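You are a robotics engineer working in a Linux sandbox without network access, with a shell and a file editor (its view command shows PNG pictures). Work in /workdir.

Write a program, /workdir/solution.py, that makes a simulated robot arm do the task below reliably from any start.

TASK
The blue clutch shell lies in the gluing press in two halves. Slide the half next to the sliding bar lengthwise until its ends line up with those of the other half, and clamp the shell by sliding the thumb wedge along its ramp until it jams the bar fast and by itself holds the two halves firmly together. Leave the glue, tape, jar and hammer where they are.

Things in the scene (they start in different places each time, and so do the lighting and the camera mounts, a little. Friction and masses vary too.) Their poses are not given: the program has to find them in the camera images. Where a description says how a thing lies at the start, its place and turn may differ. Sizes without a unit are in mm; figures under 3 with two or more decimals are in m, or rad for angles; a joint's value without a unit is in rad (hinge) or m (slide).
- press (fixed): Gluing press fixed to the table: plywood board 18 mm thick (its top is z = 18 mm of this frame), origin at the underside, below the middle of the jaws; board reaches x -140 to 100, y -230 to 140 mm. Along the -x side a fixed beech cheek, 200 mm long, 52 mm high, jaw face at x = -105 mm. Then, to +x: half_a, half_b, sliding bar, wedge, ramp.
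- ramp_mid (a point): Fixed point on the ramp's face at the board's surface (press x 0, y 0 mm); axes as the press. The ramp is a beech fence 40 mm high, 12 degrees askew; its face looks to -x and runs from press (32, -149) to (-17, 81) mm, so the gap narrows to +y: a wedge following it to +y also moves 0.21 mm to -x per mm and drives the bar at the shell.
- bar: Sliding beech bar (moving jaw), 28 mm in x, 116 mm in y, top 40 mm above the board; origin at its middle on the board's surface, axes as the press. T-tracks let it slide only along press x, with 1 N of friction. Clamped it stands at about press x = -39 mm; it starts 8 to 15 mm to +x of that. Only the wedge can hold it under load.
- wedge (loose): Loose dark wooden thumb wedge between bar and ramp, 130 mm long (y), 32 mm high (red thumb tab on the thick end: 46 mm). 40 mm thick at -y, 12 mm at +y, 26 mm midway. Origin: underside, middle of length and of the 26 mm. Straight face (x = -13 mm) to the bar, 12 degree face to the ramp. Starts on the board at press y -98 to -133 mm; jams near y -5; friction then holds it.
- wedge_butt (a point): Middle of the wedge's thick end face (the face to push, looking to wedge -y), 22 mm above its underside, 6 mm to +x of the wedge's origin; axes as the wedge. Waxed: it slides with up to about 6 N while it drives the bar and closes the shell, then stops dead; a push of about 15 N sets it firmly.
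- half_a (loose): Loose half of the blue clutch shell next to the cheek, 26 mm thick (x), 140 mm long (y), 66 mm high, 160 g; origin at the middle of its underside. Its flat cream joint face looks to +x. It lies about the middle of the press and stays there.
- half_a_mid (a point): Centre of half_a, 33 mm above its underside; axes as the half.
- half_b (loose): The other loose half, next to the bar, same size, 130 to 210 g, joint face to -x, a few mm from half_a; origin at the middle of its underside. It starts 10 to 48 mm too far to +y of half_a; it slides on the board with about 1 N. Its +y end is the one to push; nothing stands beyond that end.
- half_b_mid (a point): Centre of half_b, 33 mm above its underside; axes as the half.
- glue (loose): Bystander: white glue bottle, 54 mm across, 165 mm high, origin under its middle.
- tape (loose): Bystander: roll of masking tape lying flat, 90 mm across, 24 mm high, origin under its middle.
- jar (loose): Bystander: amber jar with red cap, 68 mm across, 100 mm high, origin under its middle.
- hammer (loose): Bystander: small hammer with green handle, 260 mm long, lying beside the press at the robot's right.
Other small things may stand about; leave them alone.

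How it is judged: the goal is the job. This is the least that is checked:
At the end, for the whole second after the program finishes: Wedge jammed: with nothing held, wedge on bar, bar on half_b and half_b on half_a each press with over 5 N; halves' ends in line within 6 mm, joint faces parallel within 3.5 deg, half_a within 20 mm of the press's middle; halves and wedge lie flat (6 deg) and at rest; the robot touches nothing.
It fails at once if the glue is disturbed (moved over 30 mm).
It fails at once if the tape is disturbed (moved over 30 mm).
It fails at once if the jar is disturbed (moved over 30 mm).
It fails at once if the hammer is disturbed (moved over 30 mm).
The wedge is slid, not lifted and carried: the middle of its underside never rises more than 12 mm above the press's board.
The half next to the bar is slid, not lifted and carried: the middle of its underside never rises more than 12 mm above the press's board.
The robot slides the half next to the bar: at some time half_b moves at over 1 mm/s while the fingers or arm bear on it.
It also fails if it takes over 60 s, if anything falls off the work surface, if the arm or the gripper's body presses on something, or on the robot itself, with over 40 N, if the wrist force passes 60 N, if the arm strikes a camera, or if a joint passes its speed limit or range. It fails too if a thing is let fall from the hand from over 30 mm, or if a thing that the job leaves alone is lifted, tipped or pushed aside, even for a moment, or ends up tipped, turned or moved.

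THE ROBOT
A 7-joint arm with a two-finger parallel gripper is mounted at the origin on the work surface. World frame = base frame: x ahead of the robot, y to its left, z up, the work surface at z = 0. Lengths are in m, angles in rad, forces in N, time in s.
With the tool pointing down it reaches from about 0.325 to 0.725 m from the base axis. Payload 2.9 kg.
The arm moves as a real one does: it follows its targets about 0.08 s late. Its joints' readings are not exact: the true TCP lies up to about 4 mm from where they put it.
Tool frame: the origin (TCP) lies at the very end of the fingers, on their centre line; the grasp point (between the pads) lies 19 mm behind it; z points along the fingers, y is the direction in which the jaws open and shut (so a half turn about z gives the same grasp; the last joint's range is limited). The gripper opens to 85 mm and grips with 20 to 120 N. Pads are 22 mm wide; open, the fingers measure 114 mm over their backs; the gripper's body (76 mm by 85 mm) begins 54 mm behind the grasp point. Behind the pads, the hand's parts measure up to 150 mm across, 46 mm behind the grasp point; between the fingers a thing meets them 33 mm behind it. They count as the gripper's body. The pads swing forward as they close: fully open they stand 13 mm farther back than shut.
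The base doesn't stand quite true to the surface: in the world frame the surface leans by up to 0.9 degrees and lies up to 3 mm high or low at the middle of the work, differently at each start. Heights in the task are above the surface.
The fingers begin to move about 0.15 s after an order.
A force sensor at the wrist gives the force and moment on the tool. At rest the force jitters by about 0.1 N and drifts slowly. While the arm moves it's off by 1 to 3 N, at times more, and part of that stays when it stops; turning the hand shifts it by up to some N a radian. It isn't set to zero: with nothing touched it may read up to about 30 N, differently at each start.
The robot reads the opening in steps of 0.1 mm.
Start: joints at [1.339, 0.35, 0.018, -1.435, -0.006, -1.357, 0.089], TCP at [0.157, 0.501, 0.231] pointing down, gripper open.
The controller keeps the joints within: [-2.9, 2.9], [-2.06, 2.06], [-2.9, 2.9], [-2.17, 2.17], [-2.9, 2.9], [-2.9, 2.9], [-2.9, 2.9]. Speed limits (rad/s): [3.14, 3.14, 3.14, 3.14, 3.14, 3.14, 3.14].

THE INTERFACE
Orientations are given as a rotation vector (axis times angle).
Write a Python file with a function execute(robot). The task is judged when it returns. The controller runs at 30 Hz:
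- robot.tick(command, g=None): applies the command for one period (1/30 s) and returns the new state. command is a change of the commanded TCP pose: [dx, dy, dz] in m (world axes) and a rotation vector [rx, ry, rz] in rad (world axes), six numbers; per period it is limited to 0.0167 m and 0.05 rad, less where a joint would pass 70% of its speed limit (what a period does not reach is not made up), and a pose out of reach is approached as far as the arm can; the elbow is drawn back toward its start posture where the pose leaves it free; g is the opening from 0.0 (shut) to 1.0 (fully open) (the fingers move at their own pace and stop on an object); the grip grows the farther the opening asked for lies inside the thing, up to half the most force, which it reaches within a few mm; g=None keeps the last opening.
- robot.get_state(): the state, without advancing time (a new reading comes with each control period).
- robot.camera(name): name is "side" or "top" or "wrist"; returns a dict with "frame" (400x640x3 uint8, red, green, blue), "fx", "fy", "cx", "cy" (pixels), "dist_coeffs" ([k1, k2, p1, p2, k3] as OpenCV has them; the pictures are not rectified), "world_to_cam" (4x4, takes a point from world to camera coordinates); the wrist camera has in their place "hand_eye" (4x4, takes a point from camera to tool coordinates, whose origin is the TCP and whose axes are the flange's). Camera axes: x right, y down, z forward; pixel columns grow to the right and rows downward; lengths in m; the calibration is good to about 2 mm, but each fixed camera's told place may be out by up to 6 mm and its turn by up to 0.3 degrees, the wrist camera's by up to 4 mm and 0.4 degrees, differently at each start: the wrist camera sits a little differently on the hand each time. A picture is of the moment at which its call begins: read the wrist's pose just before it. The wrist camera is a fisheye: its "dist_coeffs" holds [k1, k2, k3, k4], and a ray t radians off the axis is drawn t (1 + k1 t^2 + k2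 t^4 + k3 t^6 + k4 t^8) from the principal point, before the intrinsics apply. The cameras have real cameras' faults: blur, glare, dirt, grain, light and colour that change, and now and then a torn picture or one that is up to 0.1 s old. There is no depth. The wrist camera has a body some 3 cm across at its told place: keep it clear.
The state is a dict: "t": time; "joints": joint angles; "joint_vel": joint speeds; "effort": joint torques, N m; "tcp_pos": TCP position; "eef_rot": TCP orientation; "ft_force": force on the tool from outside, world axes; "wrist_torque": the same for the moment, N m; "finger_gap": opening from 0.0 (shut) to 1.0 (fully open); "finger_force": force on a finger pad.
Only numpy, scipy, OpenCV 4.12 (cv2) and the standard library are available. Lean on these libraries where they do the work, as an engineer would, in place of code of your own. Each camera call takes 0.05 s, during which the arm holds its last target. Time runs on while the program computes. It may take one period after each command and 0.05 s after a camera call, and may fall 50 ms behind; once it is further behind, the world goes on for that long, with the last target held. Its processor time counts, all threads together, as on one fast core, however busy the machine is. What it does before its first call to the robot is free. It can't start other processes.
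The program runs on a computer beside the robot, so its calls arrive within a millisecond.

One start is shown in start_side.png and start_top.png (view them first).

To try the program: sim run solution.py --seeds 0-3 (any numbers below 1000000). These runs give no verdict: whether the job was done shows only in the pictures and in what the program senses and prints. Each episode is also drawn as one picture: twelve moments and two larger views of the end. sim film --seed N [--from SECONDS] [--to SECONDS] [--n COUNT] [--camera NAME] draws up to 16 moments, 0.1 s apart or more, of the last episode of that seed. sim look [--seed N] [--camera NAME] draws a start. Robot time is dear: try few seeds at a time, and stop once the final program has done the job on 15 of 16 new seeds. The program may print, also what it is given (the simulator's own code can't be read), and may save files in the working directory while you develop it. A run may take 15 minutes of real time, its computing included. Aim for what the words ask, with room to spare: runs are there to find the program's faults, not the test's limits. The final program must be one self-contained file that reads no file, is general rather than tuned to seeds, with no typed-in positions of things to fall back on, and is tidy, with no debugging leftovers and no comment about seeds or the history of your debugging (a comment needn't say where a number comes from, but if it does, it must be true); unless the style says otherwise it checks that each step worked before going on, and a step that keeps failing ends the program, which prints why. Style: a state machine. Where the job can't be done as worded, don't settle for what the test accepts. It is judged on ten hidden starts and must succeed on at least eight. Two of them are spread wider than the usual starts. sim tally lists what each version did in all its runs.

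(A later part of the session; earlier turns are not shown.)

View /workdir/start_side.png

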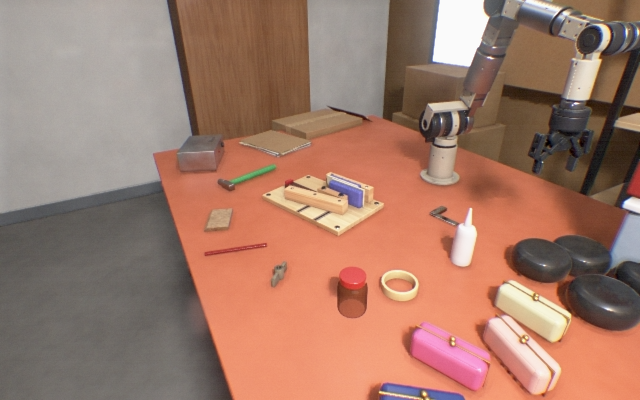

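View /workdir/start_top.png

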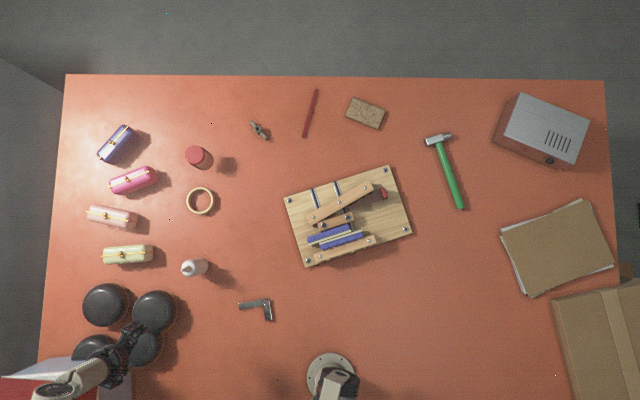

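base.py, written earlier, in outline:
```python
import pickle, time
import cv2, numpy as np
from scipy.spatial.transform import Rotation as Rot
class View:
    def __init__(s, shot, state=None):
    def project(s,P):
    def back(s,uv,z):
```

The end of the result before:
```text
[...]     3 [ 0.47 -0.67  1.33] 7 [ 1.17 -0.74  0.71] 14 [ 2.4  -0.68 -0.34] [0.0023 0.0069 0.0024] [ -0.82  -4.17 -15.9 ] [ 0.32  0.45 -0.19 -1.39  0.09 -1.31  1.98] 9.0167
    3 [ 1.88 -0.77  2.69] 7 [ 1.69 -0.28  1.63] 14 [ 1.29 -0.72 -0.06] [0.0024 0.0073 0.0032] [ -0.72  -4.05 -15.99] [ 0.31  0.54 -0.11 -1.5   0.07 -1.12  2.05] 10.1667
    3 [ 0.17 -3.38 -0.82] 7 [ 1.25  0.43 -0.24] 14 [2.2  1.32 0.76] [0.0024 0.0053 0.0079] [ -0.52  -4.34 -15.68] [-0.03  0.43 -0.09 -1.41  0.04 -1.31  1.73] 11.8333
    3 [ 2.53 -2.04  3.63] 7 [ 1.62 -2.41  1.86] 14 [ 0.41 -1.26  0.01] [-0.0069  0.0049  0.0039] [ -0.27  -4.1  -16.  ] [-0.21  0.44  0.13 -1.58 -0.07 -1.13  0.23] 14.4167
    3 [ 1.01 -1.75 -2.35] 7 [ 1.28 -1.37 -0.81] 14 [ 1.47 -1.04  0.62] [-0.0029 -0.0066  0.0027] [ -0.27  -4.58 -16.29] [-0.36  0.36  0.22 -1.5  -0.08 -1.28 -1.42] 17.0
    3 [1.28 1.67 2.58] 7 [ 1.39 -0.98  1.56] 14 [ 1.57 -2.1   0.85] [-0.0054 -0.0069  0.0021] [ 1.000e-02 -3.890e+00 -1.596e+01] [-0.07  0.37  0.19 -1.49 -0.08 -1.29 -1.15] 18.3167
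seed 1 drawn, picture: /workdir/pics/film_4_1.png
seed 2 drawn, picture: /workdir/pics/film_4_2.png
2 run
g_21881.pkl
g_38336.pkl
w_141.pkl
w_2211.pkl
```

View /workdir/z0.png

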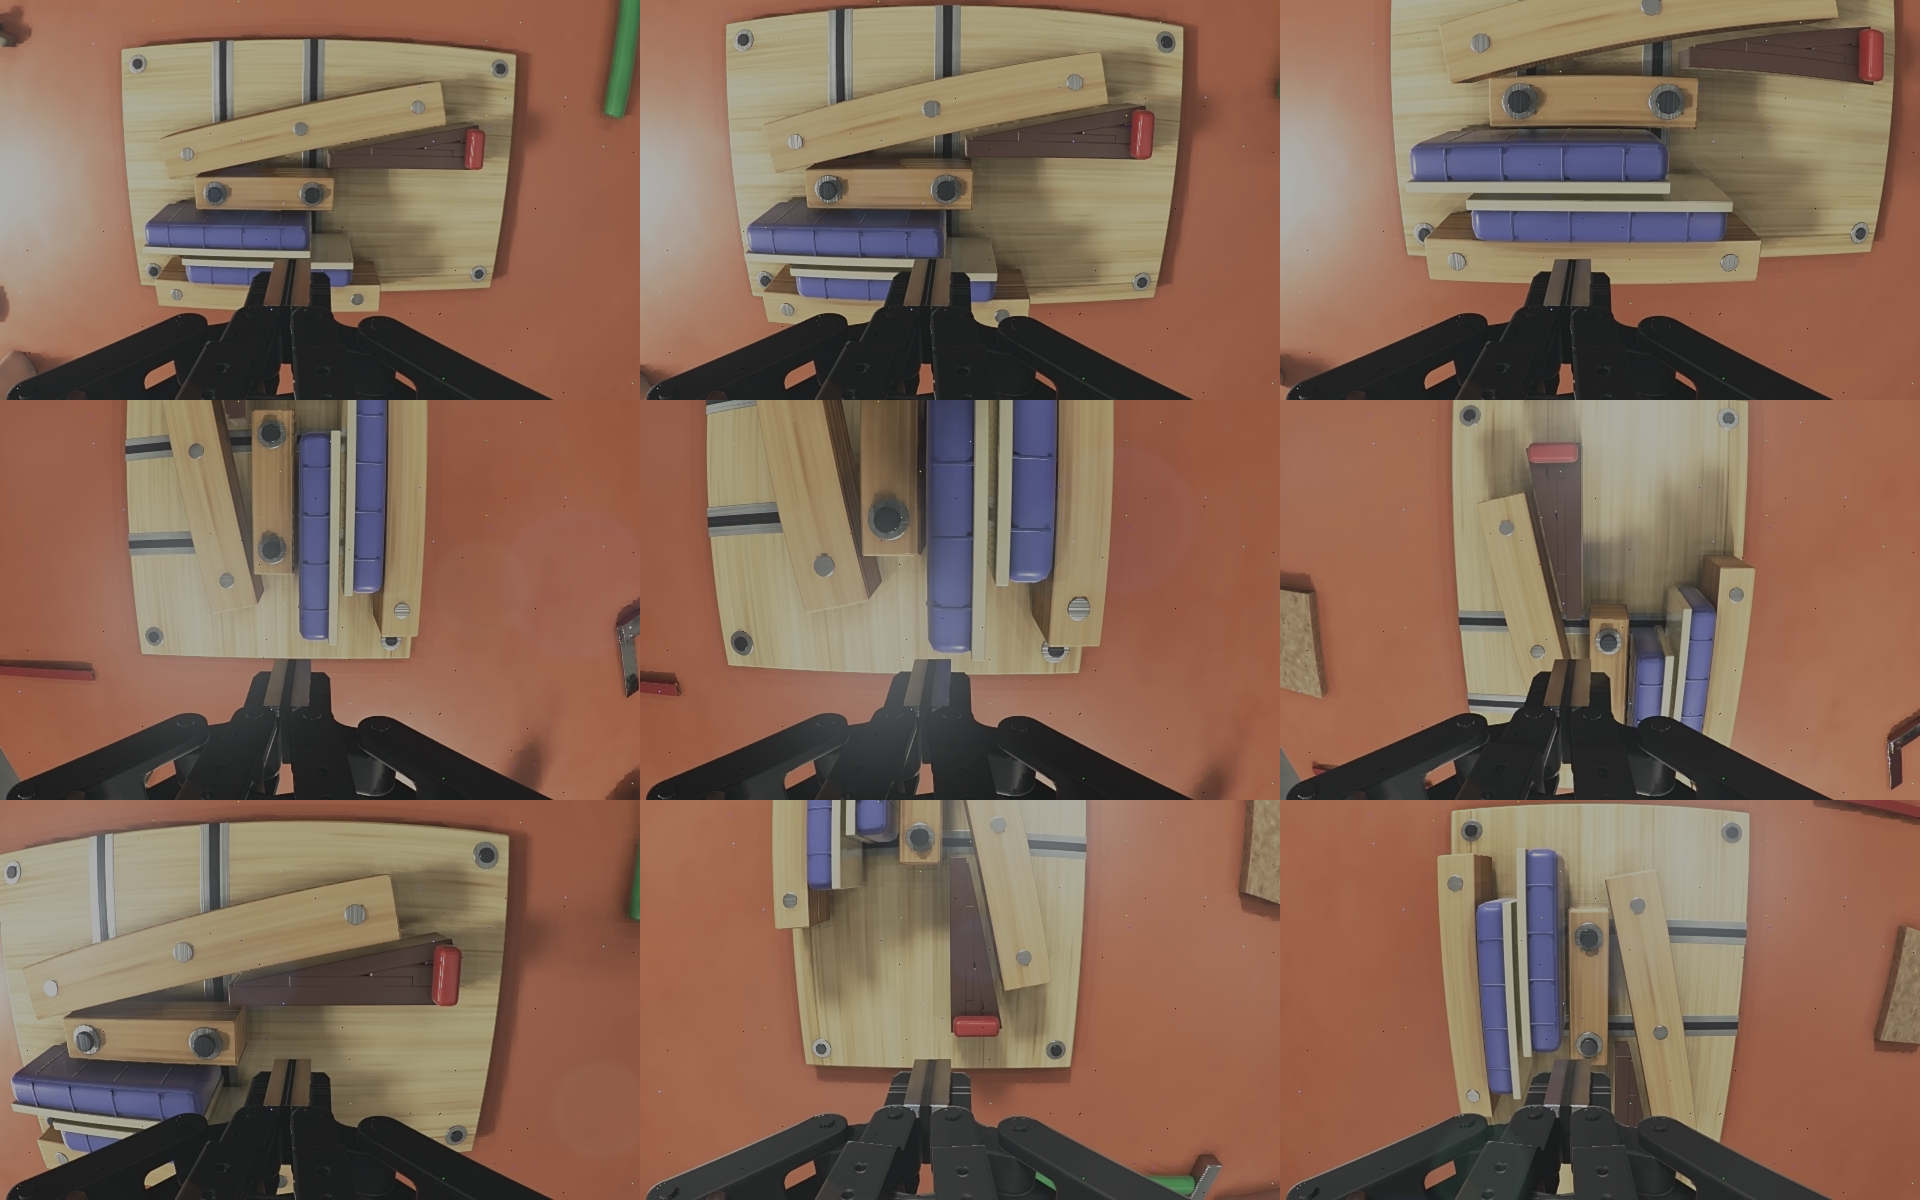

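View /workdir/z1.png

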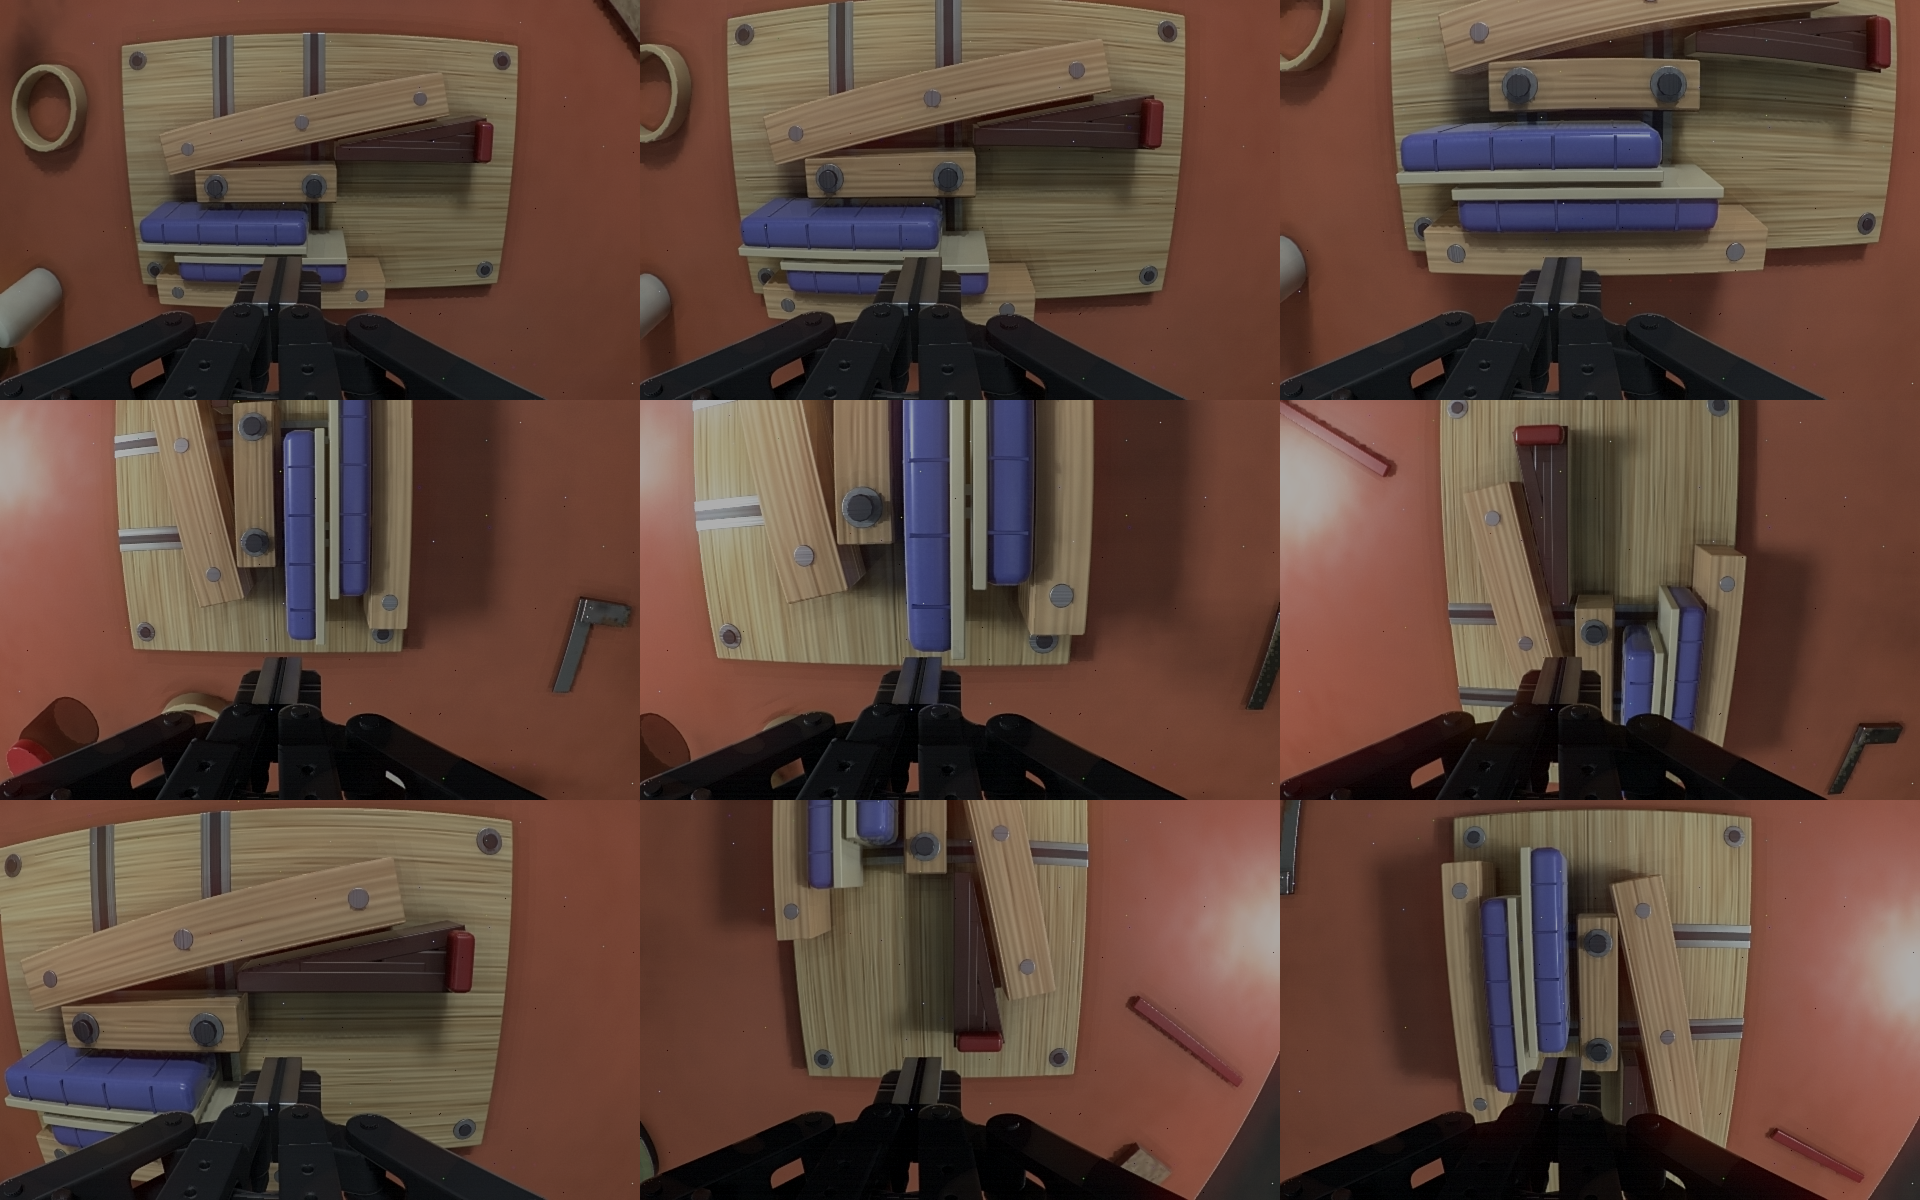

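```bash
cd /workdir; cat > ba.py <<'E'
from base import *
import glob
from scipy.optimize import least_squares
S=np.array([[84,124,19,8.5],[84,-214,19,8.5],[-124,-214,19,8.5],[-124,124,19,8.5],[-120,80,70,5],[-120,-80,70,5],[3,63,58,5],[24,-31,58,5],[43,-125,58,5]])/1e3
def blue(im):
    l=np.log(cv2.GaussianBlur(im.astype(np.float32),(0,0),1)+12);return l[...,2]-.5*(l[...,0]+l[...,1])
def rect(v,P,x,y,z,r=.0005):
    X,Y=np.meshgrid(np.arange(x[0],x[1],r),np.arange(y[0],y[1],r),indexing='ij')
    uv=v.project(np.stack([X,Y,X*0+z],-1)@P[:3,:3].T+P[:3,3]).astype(np.float32)
    return cv2.remap(v.img,uv,None,cv2.INTER_LINEAR),uv
def M(p):
    T=np.eye(4);T[:3,:3]=Rot.from_rotvec(p[3:]).as_matrix();T[:3,3]=p[:3];return T
V=[]
for f in sorted(glob.glob('data/w_*')):
    d=pickle.load(open(f,'rb'));o,t,e=rough(View(d['top']));P=M(np.r_[o,0,0,t])
    for sh,st in d['w']:
        v=View(sh,st);ob={}
        for i,(x,y,z,r) in enumerate(S):
            im,uv=rect(v,P,(x-.03,x+.03),(y-.03,y+.03),z)
            n=int((r+.004)/.0005);g=np.hypot(*np.mgrid[-n:n+1,-n:n+1]);tp=np.clip(r/.0005-g+.5,0,1).astype(np.float32)
            _,s,_,(c,rr)=cv2.minMaxLoc(cv2.matchTemplate(blue(im),tp,cv2.TM_CCOEFF_NORMED))
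            if s>.8 and im[rr:rr+2*n,c:c+2*n].sum(-1).min()>0: ob[i]=uv[rr+n,c+n]
            print('%.2f'%s,end=' ')
        # board edge points
        ed=[]
        for ax,val,rng in((0,.1,[-.2,-.15,-.1,0,.1]),(1,.14,[-.02,.02,.06]),(1,-.23,[-.1,-.06,.07]),(0,-.14,[-.19,-.16])):
            for q in rng:
                pts=np.zeros((61,3));pts[:,ax]=val+np.sign(val)*np.linspace(-.012,.012,61);pts[:,1-ax]=q;pts[:,2]=.018
                cam=(np.linalg.inv(P)@np.linalg.inv(v.T))[:3,3]
                if (cam[ax]-val)*np.sign(val)>-.01: continue
                uv=v.project(pts@P[:3,:3].T+P[:3,3]).astype(np.float32)
                if uv[:,1].min()<3 or uv[:,1].max()>(255 if 230<uv[30,0]<340 else 305) or uv[:,0].min()<3: continue
                pr=cv2.remap(cv2.GaussianBlur(v.img.astype(np.float32),(0,0),.8),uv[None],None,1)[0]
                g=np.gradient(pr[:,1]-.6*pr[:,0]);ed.append((ax,val,uv[g.argmin()]))
        print(len(ob),len(ed));V.append((v,P,ob,ed,sh,st))
def res(x):
    L=x[:27].reshape(9,3);r=[]
    for k,(v,P,ob,ed,*_) in enumerate(V):
        Q=P@M(x[27+6*k:33+6*k]);i=list(ob)
        r+=list((v.project(L[i]@Q[:3,:3].T+Q[:3,3])-np.array([ob[j] for j in i])).ravel())
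        T=v.T;v.T=T@Q
        b=v.back(np.array([e[2] for e in ed]),.018);v.T=T
        r+=[(p[e[0]]-e[1])*1e3 for p,e in zip(b,ed)]
        r+=list(x[27+6*k:33+6*k]*20)
    return np.array(r)
s=least_squares(res,np.r_[S[:,:3].ravel(),np.zeros(6*len(V))],loss='soft_l1',f_scale=.5,x_scale=1e-3,max_nfev=40)
print(np.round(s.x[:27].reshape(9,3)*1e3,1),np.median(abs(s.fun)));print(np.round(s.x[27:].reshape(-1,6)*1e3,1))
out=[]
for k in (2,11):
    v,P,*_=V[k];out.append(rect(v,P@M(s.x[27+6*k:33+6*k]),(-.12,-.02),(-.09,.13),.084,.00025)[0][:400,:880])
for k in (5,14):
    v,P,*_=V[k];out.append(rect(v,P@M(s.x[27+6*k:33+6*k]),(-.04,.06),(-.23,-.01),.064,.00025)[0][:400,:880])
for k in (5,14):
    v,P,*_=V[k];out.append(rect(v,P@M(s.x[27+6*k:33+6*k]),(-.04,.06),(-.23,-.01),.050,.00025)[0][:400,:880])
for o in out: o[::40,::4]=255;o[::4,::40]=255
cv2.imwrite('z.png',np.vstack([np.hstack(out[i:i+2]) for i in(0,2,4)])[...,::-1])
for k in(0,9):
    v,P,_,_,sh,st=V[k];R=Rot.from_rotvec(st['eef_rot']);print(v.project(st['tcp_pos']+R.apply([[.011,0,0],[.011,.007,0]])))
E
python3 ba.py
```

View /workdir/z.png

```text
0.90 0.91 0.92 0.84 0.90 0.89 0.91 0.91 0.91 9 13
0.91 0.92 0.92 0.76 0.91 0.52 0.92 0.93 0.93 7 7
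0.00 0.07 0.92 0.71 0.93 0.93 0.94 1.00 1.00 4 6
0.91 0.00 0.00 0.84 0.92 0.54 0.92 0.92 0.00 5 4
0.92 0.00 0.00 0.78 0.92 0.00 0.93 1.00 0.00 3 4
0.63 0.91 0.89 0.34 0.51 0.93 0.43 0.93 0.92 5 6
0.93 0.94 0.87 0.60 0.52 0.41 0.88 0.91 0.93 6 4
0.00 0.90 0.93 0.00 0.00 0.92 0.00 0.90 0.92 5 7
0.91 0.39 0.37 0.91 0.92 0.92 0.91 0.92 0.39 6 3
0.91 0.89 0.92 0.84 0.90 0.91 0.91 0.92 0.91 9 13
0.88 0.86 0.93 0.77 0.91 0.61 0.92 0.94 0.93 7 7
0.00 0.00 0.93 0.72 0.92 0.93 0.94 0.32 1.00 4 6
0.93 0.00 0.00 0.84 0.92 0.54 0.93 0.93 0.00 5 4
0.92 0.00 0.00 0.82 0.93 0.00 0.94 0.31 0.00 4 4
0.47 0.59 0.64 0.47 0.55 0.92 0.48 0.92 0.93 3 6
1.00 0.91 0.94 0.62 0.51 0.44 0.91 0.94 0.94 5 4
0.00 0.93 0.93 0.00 0.00 0.92 0.00 0.93 0.93 5 7
0.90 0.41 0.52 0.92 0.92 0.91 0.93 0.92 0.46 6 3
[[  85.1  122.    18.3]
 [  84.3 -212.8   18.4]
 [-122.9 -213.3   18.2]
 [-120.5  122.8   22.1]
 [-118.    80.4   70.8]
 [-118.4  -80.1   71.3]
 [   5.9   62.4   58.3]
 [  25.5  -30.9   58.1]
 [  45.1 -124.1   58.4]] 0.14502668450782608
[[-10.6  -9.4  -4.4  -1.7  -7.2  -4. ]
 [-11.1  -9.1  -4.2   0.9  -1.8  -2.4]
 [-10.7  -9.5  -3.8  -0.4  -1.7  -1.5]
 [-11.2  -3.4  -2.7  -2.7   3.   -4.5]
 [-10.2  -3.2  -2.4  -5.7   1.8   0.3]
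 [-10.4  -1.8  -3.9   2.8  -5.   -4.1]
 [-10.9  -8.1  -4.5   0.2  -4.3  -1.6]
 [ -3.6  -8.5  -5.6   3.5  -5.4  -3.8]
 [ -3.9  -9.4  -3.6   7.6  -0.5  -3.2]
 [ -2.8 -11.8  -1.3   3.3   8.2   2.1]
 [ -2.5 -12.3  -0.8   5.1   9.2   0.8]
 [ -2.1 -12.7  -0.8   4.7   5.    1.9]
 [  0.8 -11.3  -2.1   5.6  16.5   3.4]
 [  0.9 -11.5  -1.6   5.6  13.7   2.1]
 [  0.4 -10.1  -1.5  11.1  17.1   1.8]
 [ -2.5 -11.8  -2.3  -1.6  11.6   1.3]
 [ -1.  -14.8  -2.2   5.8  11.4   2. ]
 [ -0.6 -16.   -2.2   2.5  13.1   3.6]]
[[285.19918272 245.9507227 ]
 [304.15486794 246.01640839]]
[[285.20929626 245.92152144]
 [304.16456295 245.98711889]]
```

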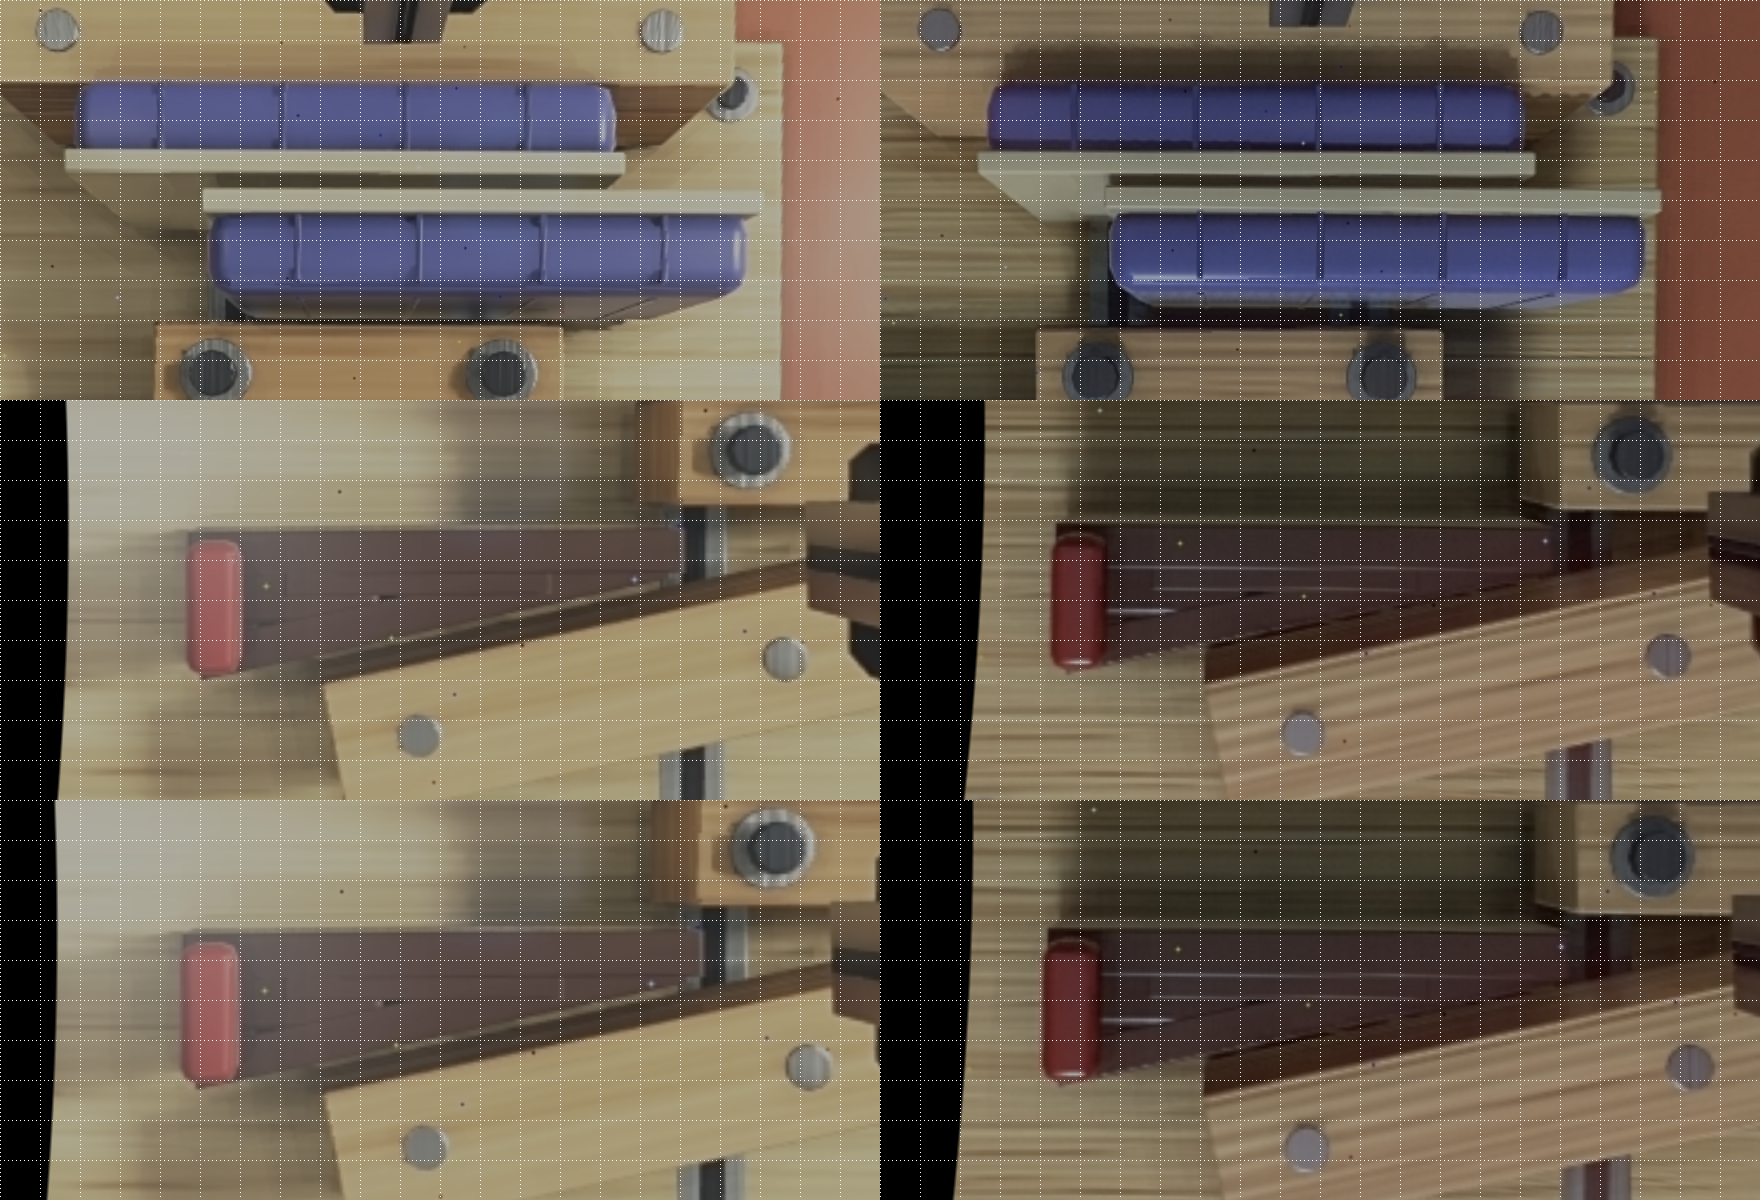

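```bash
cd /workdir; cat > solution.py <<'E'
"""Line up the two halves of the clutch shell and clamp them with the thumb wedge.

The top camera finds the press roughly.  The wrist camera then registers it by its
screw heads and measures the loose parts in the press's frame.  Both pushes are made
with the edge of the shut fingers, the direction in which they do not give way.

Lengths are in m, angles in rad, forces in N, positions in the press's frame unless
they are called world positions.
"""
from dataclasses import dataclass
from enum import Enum, auto

import cv2
import numpy as np
from scipy.optimize import least_squares
from scipy.spatial.transform import Rotation

# The press and its parts.
BOARD_X, BOARD_Y, BOARD_TOP = (-0.140, 0.100), (-0.230, 0.140), 0.018
CHEEK_X = -0.105
HALF_THICKNESS, HALF_LENGTH, HALF_TOP = 0.026, 0.140, BOARD_TOP + 0.066
RAMP_SLOPE = np.tan(np.radians(12))
WEDGE_THICKNESS, WEDGE_LENGTH, WEDGE_JAM_Y = 0.026, 0.130, -0.005
TAB_TOP = BOARD_TOP + 0.046

# Visible features, measured in wrist camera pictures.
SCREWS = 1e-3 * np.array([  # x, y, z, radius
    [83.5, 123, 18.5, 8.5], [83.5, -213, 18.5, 8.5], [-123.5, -213, 18.5, 8.5],
    [-119, 80, 71, 5], [-119, -80, 71, 5],
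    [5.3, 62.4, 58.5, 5], [24.9, -30.9, 58.5, 5], [44.5, -124.1, 58.5, 5]])
BLUE_SIZE = np.array([0.018, 0.134])     # a half's blue body, without its cream plate
BLUE_SHIFT = 0.002                       # from the half's middle, away from the joint
TAB_SIZE = np.array([0.032, 0.014])
TAB_ON_WEDGE = np.array([0.006, -0.058])

# Viewpoints: the wrist camera's x and y, the TCP's height, the hand's yaw.
PUSH_YAW = -np.pi / 2
SURVEY_VIEWS = [(0.040, -0.045, 0.23, 0.0), (-0.030, -0.100, 0.22, PUSH_YAW)]
SHELL_VIEW = (-0.076, -0.035, 0.20, -np.pi / 3)
WEDGE_VIEW = (0.000, -0.180, 0.21, PUSH_YAW)
VIEW_SHIFTS = [(0, 0, 0, 0), (0.006, 0.010, 0.02, 0.35), (-0.006, -0.010, 0.04, 0.6)]

# Motion.
PERIOD = 1 / 30
PAD_HALF_WIDTH = 0.011
CLEAR_Z = HALF_TOP + 0.035
HALF_PUSH_Z = HALF_TOP - 0.028
WEDGE_PUSH_Z = BOARD_TOP + 0.015
STAND_OFF = 0.012
BUMP_FORCE, FREE_WEDGE_FORCE, SET_FORCE = 9.0, 10.0, 18.0

# What counts as done.
ALIGN_AIM, ALIGN_LIMIT = 0.0015, 0.004
PARALLEL_LIMIT = np.radians(2)
GAP_LIMIT = 0.002
JAM_WINDOW = 0.015
MAX_SLIDES, MAX_DRIVES, MAX_FAILURES = 4, 3, 3
TIME_LIMIT = 55.0


class StepFailed(Exception):
    """A step did not have its effect; it may be tried again."""


class GiveUp(Exception):
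    """The job cannot be finished."""


# ---------------------------------------------------------------- geometry

def transform(position, rotvec):
    matrix = np.eye(4)
    matrix[:3, :3] = Rotation.from_rotvec(rotvec).as_matrix()
    matrix[:3, 3] = position
    return matrix


def apply(matrix, points):
    return np.asarray(points, float) @ matrix[:3, :3].T + matrix[:3, 3]


def plane_grid(x_range, y_range, z, step):
    """Points of a level plane; rows run along x and columns along y."""
    x, y = np.meshgrid(np.arange(*x_range, step), np.arange(*y_range, step), indexing="ij")
    return np.stack([x, y, np.full_like(x, z)], axis=-1)


def inside(grid, x_range, y_range):
    x, y = grid[..., 0], grid[..., 1]
    return (x > x_range[0]) & (x < x_range[1]) & (y > y_range[0]) & (y < y_range[1])


def wedge_x_on_ramp(wedge_y):
    return -RAMP_SLOPE * wedge_y - WEDGE_THICKNESS / 2


# ---------------------------------------------------------------- vision

@dataclass
class View:
    """A picture, its lens, and the transform from a frame of reference to the camera."""
    image: np.ndarray
    intrinsics: np.ndarray
    distortion: np.ndarray
    fisheye: bool
    to_camera: np.ndarray

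    @classmethod
    def take(cls, robot, name):
        """The median of three frames, which drops a torn one, in the world's frame."""
        shots = [robot.camera(name)]
        state = robot.get_state()
        shots += [robot.camera(name), robot.camera(name)]
        shot = shots[0]
        fisheye = "hand_eye" in shot
        if fisheye:
            tool = transform(state["tcp_pos"], state["eef_rot"])
            to_camera = np.linalg.inv(tool @ shot["hand_eye"])
        else:
            to_camera = np.array(shot["world_to_cam"], float)
        image = np.median([s["frame"] for s in shots], axis=0).astype(np.float32)
        intrinsics = np.array([[shot["fx"], 0, shot["cx"]], [0, shot["fy"], shot["cy"]], [0, 0, 1]])
        return cls(cv2.GaussianBlur(image, (0, 0), 0.7), intrinsics,
                   np.array(shot["dist_coeffs"], float), fisheye, to_camera)

    def in_frame(self, pose, mount=np.eye(4)):
        """The same view for points given in the frame `pose`, with a mount correction."""
        return View(self.image, self.intrinsics, self.distortion, self.fisheye,
                    mount @ self.to_camera @ pose)

    def project(self, points):
        project = cv2.fisheye.projectPoints if self.fisheye else cv2.projectPoints
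        rays = apply(self.to_camera, points).reshape(-1, 1, 3)
        pixels = project(rays, np.zeros(3), np.zeros(3), self.intrinsics, self.distortion)[0]
        return pixels.reshape(points.shape[:-1] + (2,))

    def sample(self, grid):
        """The picture rectified onto a grid of points."""
        return cv2.remap(self.image, self.project(grid).astype(np.float32), None,
                         cv2.INTER_LINEAR, borderMode=cv2.BORDER_REPLICATE)

    def sees(self, points, margin):
        pixels = self.project(points)
        size = np.array(self.image.shape[1::-1])
        return bool(np.all((pixels > margin) & (pixels < size - 1 - margin)))


def blueness(image):
    red, green, blue = cv2.split(np.log(image + 12))
    return blue - (red + green) / 2


def redness(image):
    red, green, _ = cv2.split(np.log(image + 30))
    return red - green


def match(feature, template):
    """Correlation with a template of odd size centred on each cell; -1 near the border."""
    score = cv2.matchTemplate(feature, template.astype(np.float32), cv2.TM_CCOEFF_NORMED)
    rows, cols = template.shape[0] // 2, template.shape[1] // 2
    return np.pad(score, ((rows, rows), (cols, cols)), constant_values=-1)


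def peak(score):
    cell = np.unravel_index(np.argmax(score), score.shape)
    return score[cell], cell


def template_grid(size, step):
    """A grid of odd shape around the origin, covering `size`."""
    rows, cols = np.round(np.asarray(size) / 2 / step).astype(int)
    return step * np.stack(np.mgrid[-rows:rows + 1, -cols:cols + 1], axis=-1)


def find_press(view):
    """Rough world pose of the press: a pale board with the blue shell by one long side."""
    step = 0.005
    grid = plane_grid((-0.1, 1.1), (-0.6, 0.6), BOARD_TOP, step)
    image = view.sample(grid)
    features = cv2.merge([-redness(image), np.maximum(blueness(image), 0)])

    middle = np.array([np.mean(BOARD_X), np.mean(BOARD_Y), 0])
    cells = template_grid([np.ptp(BOARD_X) + 0.06, np.ptp(BOARD_Y) + 0.06], step) + middle[:2]
    shell = inside(cells, (CHEEK_X, CHEEK_X + 2 * HALF_THICKNESS),
                   (-HALF_LENGTH / 2, HALF_LENGTH / 2))
    template = np.dstack([inside(cells, BOARD_X, BOARD_Y), shell])

    size = grid.shape[1::-1]

    def try_yaw(degrees):
        turn = cv2.getRotationMatrix2D((size[0] / 2, size[1] / 2), -float(degrees), 1)
        turned = cv2.warpAffine(features, turn, size, borderMode=cv2.BORDER_REPLICATE)
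        score, cell = peak(match(turned, template))
        return score, degrees, tuple(cv2.warpAffine(grid, turn, size)[cell])

    coarse = max(map(try_yaw, range(-90, 91, 6)))[1]
    score, degrees, (x, y, _) = max(map(try_yaw, range(coarse - 4, coarse + 5)))
    if score < 0.5:
        raise StepFailed(f"the top camera does not show the press (match {score:.2f})")
    return transform([x, y, 0], [0, 0, np.radians(degrees)]) @ transform(-middle, np.zeros(3))


def find_screws(view, search):
    """Press positions and pixels of the grey screw heads within `search` of their places."""
    step, points, pixels = 0.0005, [], []
    for x, y, z, radius in SCREWS:
        outer = radius + 0.004
        span = search + outer
        grid = plane_grid((x - span, x + span), (y - span, y + span), z, step)
        disc = np.linalg.norm(template_grid([2 * outer] * 2, step), axis=-1) < radius
        score, cell = peak(match(blueness(view.sample(grid)), disc))
        if score > 0.75 and view.sees(grid[cell], margin=8):
            points.append([x, y, z])
            pixels.append(view.project(grid[cell]))
    if len(points) < 3:
        raise StepFailed("too few of the press's screws are in sight")
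    return np.array(points), np.array(pixels)


def fit_press(sightings, guess):
    """Fit the press's world pose and the wrist camera's mounting error to screw sightings.

    Returns both transforms and each screw's remaining error in pixels.
    """
    spread = np.array([20, 20, 3, 10, 10, 50, 3, 3, 3, 5, 5, 5]) * 1e-3

    def unpack(scaled):
        shift, turn, mount_shift, mount_turn = (scaled * spread).reshape(4, 3)
        return guess @ transform(shift, turn), transform(mount_shift, mount_turn)

    def errors(scaled):
        pose, mount = unpack(scaled)
        return np.vstack([view.in_frame(pose, mount).project(points) - pixels
                          for view, points, pixels in sightings])

    best = least_squares(lambda s: np.r_[errors(s).ravel(), s], np.zeros(12), loss="soft_l1",
                         ftol=1e-4, max_nfev=40).x
    return *unpack(best), np.linalg.norm(errors(best), axis=1)


def register(view, guess):
    """Tie a wrist view to the press; returns it in the press's frame, and its sighting."""
    local = view.in_frame(guess)
    for search in (0.024, 0.005):
        points, pixels = find_screws(local, search)
        pose, mount, errors = fit_press([(view, points, pixels)], guess)
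        local = view.in_frame(pose, mount)
    good = errors < 2.5
    if good.sum() < max(3, len(good) - 1):
        raise StepFailed("the screws in sight do not fit the press")
    return local, (view, points[good], pixels[good])


@dataclass
class Shell:
    """The middles (x, y) of the two halves and the angle between them."""
    a: np.ndarray
    b: np.ndarray
    skew: float

    @property
    def offset(self):
        return self.b[1] - self.a[1]

    @property
    def gap(self):
        return self.b[0] - self.a[0] - HALF_THICKNESS

    def __str__(self):
        return (f"ends {1e3 * self.offset:.1f} mm out of line, gap {1e3 * self.gap:.1f} mm, "
                f"skew {np.degrees(self.skew):.1f} deg, half_a at y {1e3 * self.a[1]:.1f} mm")


def find_shell(view):
    """Measure both halves by the outlines of their blue bodies, seen from above the joint."""
    step = 0.0005
    grid = plane_grid((-0.120, -0.030), (-0.100, 0.140), HALF_TOP - 0.003, step)
    blue = cv2.normalize(blueness(view.sample(grid)), None, 0, 255, cv2.NORM_MINMAX, cv2.CV_8U)
    level = cv2.threshold(blue, 0, 1, cv2.THRESH_OTSU)[0]
    for change in (0, 15, -15, 30, -30):
        mask = (blue > level + change).astype(np.uint8)
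        mask = cv2.morphologyEx(mask, cv2.MORPH_CLOSE, np.ones((5, 7), np.uint8))
        mask = cv2.morphologyEx(mask, cv2.MORPH_OPEN, np.ones((15, 15), np.uint8))
        bodies = []
        for contour in cv2.findContours(mask, cv2.RETR_EXTERNAL, cv2.CHAIN_APPROX_SIMPLE)[0]:
            outline = grid[contour[:, 0, 1], contour[:, 0, 0]]
            centre, size, degrees = cv2.minAreaRect(outline[:, :2].astype(np.float32))
            if np.all(np.abs(np.sort(size) - BLUE_SIZE) < 0.004) and view.sees(outline, margin=1):
                bodies.append((*centre, np.radians((degrees + 45) % 90 - 45)))
        if len(bodies) == 2:
            a, b = np.array(sorted(bodies))
            return Shell(a[:2] + [BLUE_SHIFT, 0], b[:2] - [BLUE_SHIFT, 0], b[2] - a[2])
    raise StepFailed("the two halves cannot be made out")


def find_wedge(view):
    """The wedge's origin (x, y), from its red tab in the lane along the ramp."""
    step = 0.0005
    grid = plane_grid((-0.050, 0.070), (-0.235, -0.025), TAB_TOP - 0.002, step)
    cells = template_grid(TAB_SIZE + 0.010, step)
    score = match(redness(view.sample(grid)), np.all(np.abs(cells) < TAB_SIZE / 2, axis=-1))
    origins = grid[..., :2] - TAB_ON_WEDGE
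    off_ramp = wedge_x_on_ramp(origins[..., 1]) - origins[..., 0]
    best, cell = peak(np.where((off_ramp > -0.006) & (off_ramp < 0.020), score, -1))
    if best < 0.55 or not view.sees(grid[cell], margin=8):
        raise StepFailed(f"the wedge's tab cannot be made out (match {best:.2f})")
    return origins[cell]


# ---------------------------------------------------------------- motion

class Arm:
    """Moves the shut, downward hand in the frame `self.frame`."""

    def __init__(self, robot):
        self.robot = robot
        self.frame = np.eye(4)
        self.force_zero = np.zeros(3)
        self.hold(0.7)
        self.adopt_pose()

    @property
    def position(self):
        return apply(np.linalg.inv(self.frame), self.robot.get_state()["tcp_pos"])

    @property
    def target(self):
        return apply(np.linalg.inv(self.frame), self.world_target)

    @property
    def force(self):
        return (self.robot.get_state()["ft_force"] - self.force_zero) @ self.frame[:3, :3]

    def adopt_pose(self):
        """Take the pose of the resting arm for the commanded one, which cannot be read."""
        state = self.robot.get_state()
        self.world_target = np.array(state["tcp_pos"])
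        self.attitude = Rotation.from_rotvec(state["eef_rot"])

    def hold(self, seconds):
        return [self.robot.tick(np.zeros(6), 0.0) for _ in range(round(seconds / PERIOD))]

    def zero_force(self):
        self.force_zero = np.mean([state["ft_force"] for state in self.hold(0.2)], axis=0)

    def step(self, point, turn=np.zeros(3)):
        """Command a nearby point, and a small turn, for one period."""
        world = apply(self.frame, point)
        self.robot.tick(np.r_[world - self.world_target, turn], 0.0)
        self.world_target = world
        self.attitude = Rotation.from_rotvec(turn) * self.attitude

    def move(self, point, yaw=PUSH_YAW, speed=0.35, guarded=False):
        """Go smoothly along a line; a guarded move backs off and fails at a firm contact."""
        start = self.target
        travel = np.asarray(point) - start
        attitude = Rotation.from_matrix(self.frame[:3, :3]) * Rotation.from_euler("xz", [np.pi, yaw])
        turn = (attitude * self.attitude.inv()).as_rotvec()
        distance = np.linalg.norm(travel)
        seconds = np.pi / 2 * max(distance / speed, np.linalg.norm(turn) / 1.3,
                                  1.7 * np.sqrt(distance), 0.2)
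        shares = (1 - np.cos(np.linspace(0, np.pi, round(seconds / PERIOD) + 1))) / 2
        for before, share in zip(shares, shares[1:]):
            self.step(start + share * travel, (share - before) * turn)
            if guarded and np.linalg.norm(self.force) > BUMP_FORCE:
                self.step(self.position)
                self.move(start, yaw)
                raise StepFailed("the fingers met something that does not give")

    def settle(self):
        """Wait until the arm is still, and allow for a target it could not reach."""
        for _ in range(8):
            track = [state["tcp_pos"] for state in self.hold(0.2)]
            if np.linalg.norm(np.ptp(track, axis=0)) < 0.0006:
                break
        if np.linalg.norm(self.position - self.target) > 0.006:
            self.adopt_pose()

    def rise(self):
        x, y, z = self.target
        if z < CLEAR_Z - 0.005:
            self.move([x, y, CLEAR_Z])

    def lower_to(self, x, y, z):
        self.move([x, y, CLEAR_Z])
        self.settle()
        if np.linalg.norm(self.position - [x, y, CLEAR_Z]) > 0.006:
            raise StepFailed("the arm does not reach the place to push from")
        self.zero_force()
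        self.move([x, y, z], speed=0.08, guarded=True)
        self.settle()
        self.zero_force()


# ---------------------------------------------------------------- the job

class State(Enum):
    LOCATE_PRESS = auto()
    SURVEY_PRESS = auto()
    CHECK_ALIGNMENT = auto()
    SLIDE_HALF = auto()
    FIND_WEDGE = auto()
    DRIVE_WEDGE = auto()
    CHECK_CLAMP = auto()
    DONE = auto()


class Job:
    """The state machine: each state's method returns the next state or raises."""

    def __init__(self, robot):
        self.robot = robot
        self.arm = Arm(robot)
        self.camera_on_tool = np.array(robot.camera("wrist")["hand_eye"])[:3, 3]
        self.state = State.LOCATE_PRESS
        self.failures = dict.fromkeys(State, 0)
        self.shell = None
        self.wedge = None
        self.slides = 0
        self.drives = 0
        self.last_slide = None     # the end pushed (+1 or -1) and the TCP's last y
        self.contact_span = {}     # per end: TCP y less half_b's y while they touch

    def run(self):
        # For each state: its method, and the state to go on with if it fails.
        table = {
            State.LOCATE_PRESS: (self.locate_press, State.LOCATE_PRESS),
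            State.SURVEY_PRESS: (self.survey_press, State.SURVEY_PRESS),
            State.CHECK_ALIGNMENT: (self.check_alignment, State.CHECK_ALIGNMENT),
            State.SLIDE_HALF: (self.slide_half, State.CHECK_ALIGNMENT),
            State.FIND_WEDGE: (self.locate_wedge, State.FIND_WEDGE),
            State.DRIVE_WEDGE: (self.drive_wedge, State.FIND_WEDGE),
            State.CHECK_CLAMP: (self.check_clamp, State.CHECK_CLAMP),
        }
        while self.state is not State.DONE:
            if self.robot.get_state()["t"] > TIME_LIMIT:
                raise GiveUp("out of time")
            action, fallback = table[self.state]
            try:
                self.state = action()
            except StepFailed as failure:
                self.report(f"failed: {failure}")
                self.arm.rise()
                self.failures[self.state] += 1
                if self.failures[self.state] == MAX_FAILURES:
                    raise GiveUp(f"the step keeps failing: {failure}") from failure
                self.state = fallback

    def report(self, text):
        print(f"{self.robot.get_state()['t']:5.1f} s {self.state.name}: {text}")

    def look(self, viewpoint):
        """Take a registered wrist picture, from another angle after each failure."""
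        x, y, z, yaw = np.add(viewpoint, VIEW_SHIFTS[self.failures[self.state]])
        lever = Rotation.from_euler("xz", [np.pi, yaw]).apply(self.camera_on_tool)
        self.arm.move([x - lever[0], y - lever[1], z], yaw)
        self.arm.settle()
        return register(View.take(self.robot, "wrist"), self.arm.frame)

    def locate_press(self):
        self.arm.frame = find_press(View.take(self.robot, "top"))
        return State.SURVEY_PRESS

    def survey_press(self):
        """Two views a quarter turn apart tell the press's place from the camera's mounting."""
        rough, sightings = self.arm.frame, []
        for viewpoint in SURVEY_VIEWS:
            sightings.append(self.look(viewpoint)[1])
            pose, _, errors = fit_press(sightings, rough)
            if np.median(errors) > 2.5:
                raise StepFailed("the views of the press disagree")
            self.arm.frame = pose
        self.report(f"press at {np.round(pose[:3, 3], 3)}, "
                    f"turned {np.degrees(np.arctan2(pose[1, 0], pose[0, 0])):.1f} deg")
        return State.CHECK_ALIGNMENT

    def check_alignment(self):
        shell = find_shell(self.look(SHELL_VIEW)[0])
        self.report(shell)
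        if self.last_slide:
            end, tcp_y = self.last_slide
            span = tcp_y - shell.b[1]
            moved = abs(shell.b[1] - self.shell.b[1]) > 0.0007
            self.contact_span[end] = span if moved else span - end * 0.001
        self.shell, self.last_slide = shell, None
        if abs(shell.offset) > ALIGN_AIM and self.slides < MAX_SLIDES:
            return State.SLIDE_HALF
        if abs(shell.offset) > ALIGN_LIMIT:
            raise GiveUp("the halves will not line up")
        return State.FIND_WEDGE

    def slide_half(self):
        """Push half_b's protruding end; stop a little short until the contact is known."""
        arm, (x, y) = self.arm, self.shell.b
        end = 1 if self.shell.offset > 0 else -1
        nominal = HALF_LENGTH / 2 + PAD_HALF_WIDTH
        goal_y = self.shell.a[1] + self.contact_span.get(end, end * (nominal + 0.002))
        arm.lower_to(x, y + end * (nominal + STAND_OFF), HALF_PUSH_Z)
        arm.move([x, goal_y, HALF_PUSH_Z], speed=0.03, guarded=True)
        arm.hold(0.2)
        self.last_slide = end, arm.position[1]
        self.slides += 1
        arm.move([x, goal_y + end * STAND_OFF, HALF_PUSH_Z])
        arm.rise()
        return State.CHECK_ALIGNMENT

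    def locate_wedge(self):
        self.wedge = find_wedge(self.look(WEDGE_VIEW)[0])
        self.report(f"wedge at {np.round(1e3 * self.wedge, 1)} mm")
        return State.DRIVE_WEDGE

    def drive_wedge(self):
        """Push the butt up to the ramp and along it until the setting force is reached."""
        arm, (start_x, start_y) = self.arm, self.wedge
        finger = np.array([0.003, -WEDGE_LENGTH / 2 - PAD_HALF_WIDTH, WEDGE_PUSH_Z])
        y = start_y - STAND_OFF
        arm.lower_to(*(finger + [start_x, y, 0]))
        held = 0.0
        while held < 0.3 and y < WEDGE_JAM_Y + 2 * JAM_WINDOW:
            push = -arm.force[1]
            if np.linalg.norm(arm.force) > 1.7 * SET_FORCE:
                break
            if push > SET_FORCE:
                held += PERIOD
            elif push > FREE_WEDGE_FORCE:
                y += 0.003 * PERIOD
            else:
                y += np.interp(y - WEDGE_JAM_Y, [-0.025, -0.008], [0.030, 0.008]) * PERIOD
            arm.step(finger + [min(start_x, wedge_x_on_ramp(y)), y, 0])
        stop = arm.position
        arm.step(stop)
        arm.move(stop + STAND_OFF * np.array([RAMP_SLOPE, -1, 0]))
        arm.rise()
        self.drives += 1
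        stop_y = stop[1] - finger[1]
        outcome = f"stopped at y {1e3 * stop_y:.1f} mm under {push:.1f} N"
        if push < SET_FORCE or stop_y < WEDGE_JAM_Y - JAM_WINDOW:
            raise StepFailed(f"the wedge is not set: it {outcome}")
        self.report(outcome)
        return State.CHECK_CLAMP

    def check_clamp(self):
        """With the hand away, the wedge must stay in and the shell be shut and in line."""
        view = self.look(SHELL_VIEW)[0]
        shell, self.wedge = find_shell(view), find_wedge(view)
        self.report(f"{shell}, wedge at {np.round(1e3 * self.wedge, 1)} mm")
        if abs(shell.offset) > ALIGN_LIMIT:
            raise GiveUp("the halves slipped out of line while being clamped")
        if (shell.gap < GAP_LIMIT and abs(shell.skew) < PARALLEL_LIMIT
                and abs(self.wedge[1] - WEDGE_JAM_Y) < JAM_WINDOW):
            return State.DONE
        if self.drives >= MAX_DRIVES:
            raise GiveUp("the wedge does not hold the shell shut")
        return State.DRIVE_WEDGE


def execute(robot):
    cv2.setNumThreads(1)
    job = Job(robot)
    try:
        job.run()
        job.report("the halves are in line and clamped")
    except GiveUp as reason:
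        job.report(f"giving up: {reason}")
E
cat > tail.py <<'E'

_exec=execute
def execute(robot):
    import pickle
    log={'s':[],'v':[]}
    class R:
        def tick(s,c,g=None):
            st=robot.tick(c,g);log['s'].append((np.array(c),st,J[0].state.name if J else ''));return st
        def get_state(s): return robot.get_state()
        def camera(s,n): return robot.camera(n)
    J=[];run=Job.run;take=View.take
    def r(s): J.append(s);run(s)
    def t(rb,n):
        v=take(rb,n);log['v'].append((J[0].state.name,dict(v.__dict__,image=v.image.astype(np.float16)),J[0].arm.frame.copy()));return v
    Job.run=r;View.take=t
    try:_exec(R())
    finally:
        Job.run=run;View.take=take
        log['f']=f=J[0].arm.frame;n='data/r_%d_%d.pkl'%(round(f[0,3]*1e3),round(f[1,3]*1e3));pickle.dump(log,open(n,'wb'));print(n)
E
cat > off.py <<'E'
from solution import *
import pickle,glob,time
class R:
    def __init__(s,sh,st=None): s.sh,s.st=sh,st
    def camera(s,n): return s.sh
    def get_state(s): return s.st
cv2.setNumThreads(1)
for f in sorted(glob.glob('data/w_*')):
    d=pickle.load(open(f,'rb'));t=time.time();P=find_press(View.take(R(d['top']),''));print(P[:3,3],np.arctan2(P[1,0],P[0,0]),time.time()-t)
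    S={}
    for k,w in enumerate(d['w']):
        try:
            t=time.time();v,S[k]=register(View.take(R(*w),''),P);print(k,len(S[k][1]),round(time.time()-t,2))
        except StepFailed as e: print(k,e);continue
        for fn in(find_shell,find_wedge):
            try: print('   ',fn(v))
            except StepFailed as e: print('   ',e)
    for ks in([0,5],[0,3],[0,7],list(S)):
        p,m,e=fit_press([S[k] for k in ks if k in S],P);print(np.round(p[:3,3]*1e3,1),np.round(m[:3,3]*1e3,1),np.median(e))
E
python3 off.py
```

```text
[ 0.57947032 -0.01312622  0.        ] -0.29670597283903605 0.26279282569885254
0 8 0.06
    the two halves cannot be made out
    [ 0.0065 -0.116 ]
1 7 0.06
    the two halves cannot be made out
    [ 0.006  -0.1155]
2 4 0.05
    ends 33.2 mm out of line, gap 5.6 mm, skew 0.3 deg, half_a at y -4.0 mm
    [ 0.0045 -0.1135]
3 4 0.05
    the two halves cannot be made out
    the wedge's tab cannot be made out (match 0.49)
4 3 0.06
    the two halves cannot be made out
    the wedge's tab cannot be made out (match 0.39)
5 5 0.05
    the two halves cannot be made out
    [ 0.006  -0.1185]
6 6 0.06
    the two halves cannot be made out
    [ 0.0065 -0.117 ]
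7 5 0.06
    the two halves cannot be made out
    [ 0.005 -0.117]
8 5 0.05
    ends 33.5 mm out of line, gap 5.6 mm, skew 0.3 deg, half_a at y -2.3 mm
    the wedge's tab cannot be made out (match 0.50)
[568.8 -17.7  -1.9] [2.8 2.2 3.3] 0.39129184967922687
[568.  -18.2  -1.8] [2.6 2.2 3. ] 0.47508341498779155
[568.4 -17.1  -1.9] [2.7 2.3 3.2] 0.3601909851251187
[568.5 -17.6  -1.7] [1.7 2.3 3.1] 0.7089702070248056
[0.57221937 0.2252874  0.        ] 0.29670597283903605 0.20252346992492676
0 8 0.05
    the two halves cannot be made out
    [ 0.0055 -0.12  ]
1 7 0.05
    the two halves cannot be made out
    [ 0.005 -0.12 ]
2 4 0.05
    ends 30.5 mm out of line, gap 6.0 mm, skew 0.0 deg, half_a at y 4.0 mm
    [ 0.004 -0.119]
3 4 0.05
    the two halves cannot be made out
    the wedge's tab cannot be made out (match 0.35)
4 3 0.05
    the two halves cannot be made out
    the wedge's tab cannot be made out (match 0.29)
5 3 0.05
    the two halves cannot be made out
    [ 0.0035 -0.122 ]
6 5 0.05
    the two halves cannot be made out
    [ 0.0055 -0.1215]
7 5 0.05
    the two halves cannot be made out
    [ 0.005  -0.1205]
8 5 0.06
    the two halves cannot be made out
    the wedge's tab cannot be made out (match 0.33)
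[576.9 208.9  -1.1] [-0.9  1.1  1.5] 0.43417450962441007
[577.  208.2  -1. ] [-1.3  1.3  1.4] 0.6061489306806935
[576.9 209.2  -1. ] [-0.8  1.6  1.5] 0.3824654220655035
[577.5 208.7  -0.8] [-1.   1.3  1.5] 0.8877835373418247
```

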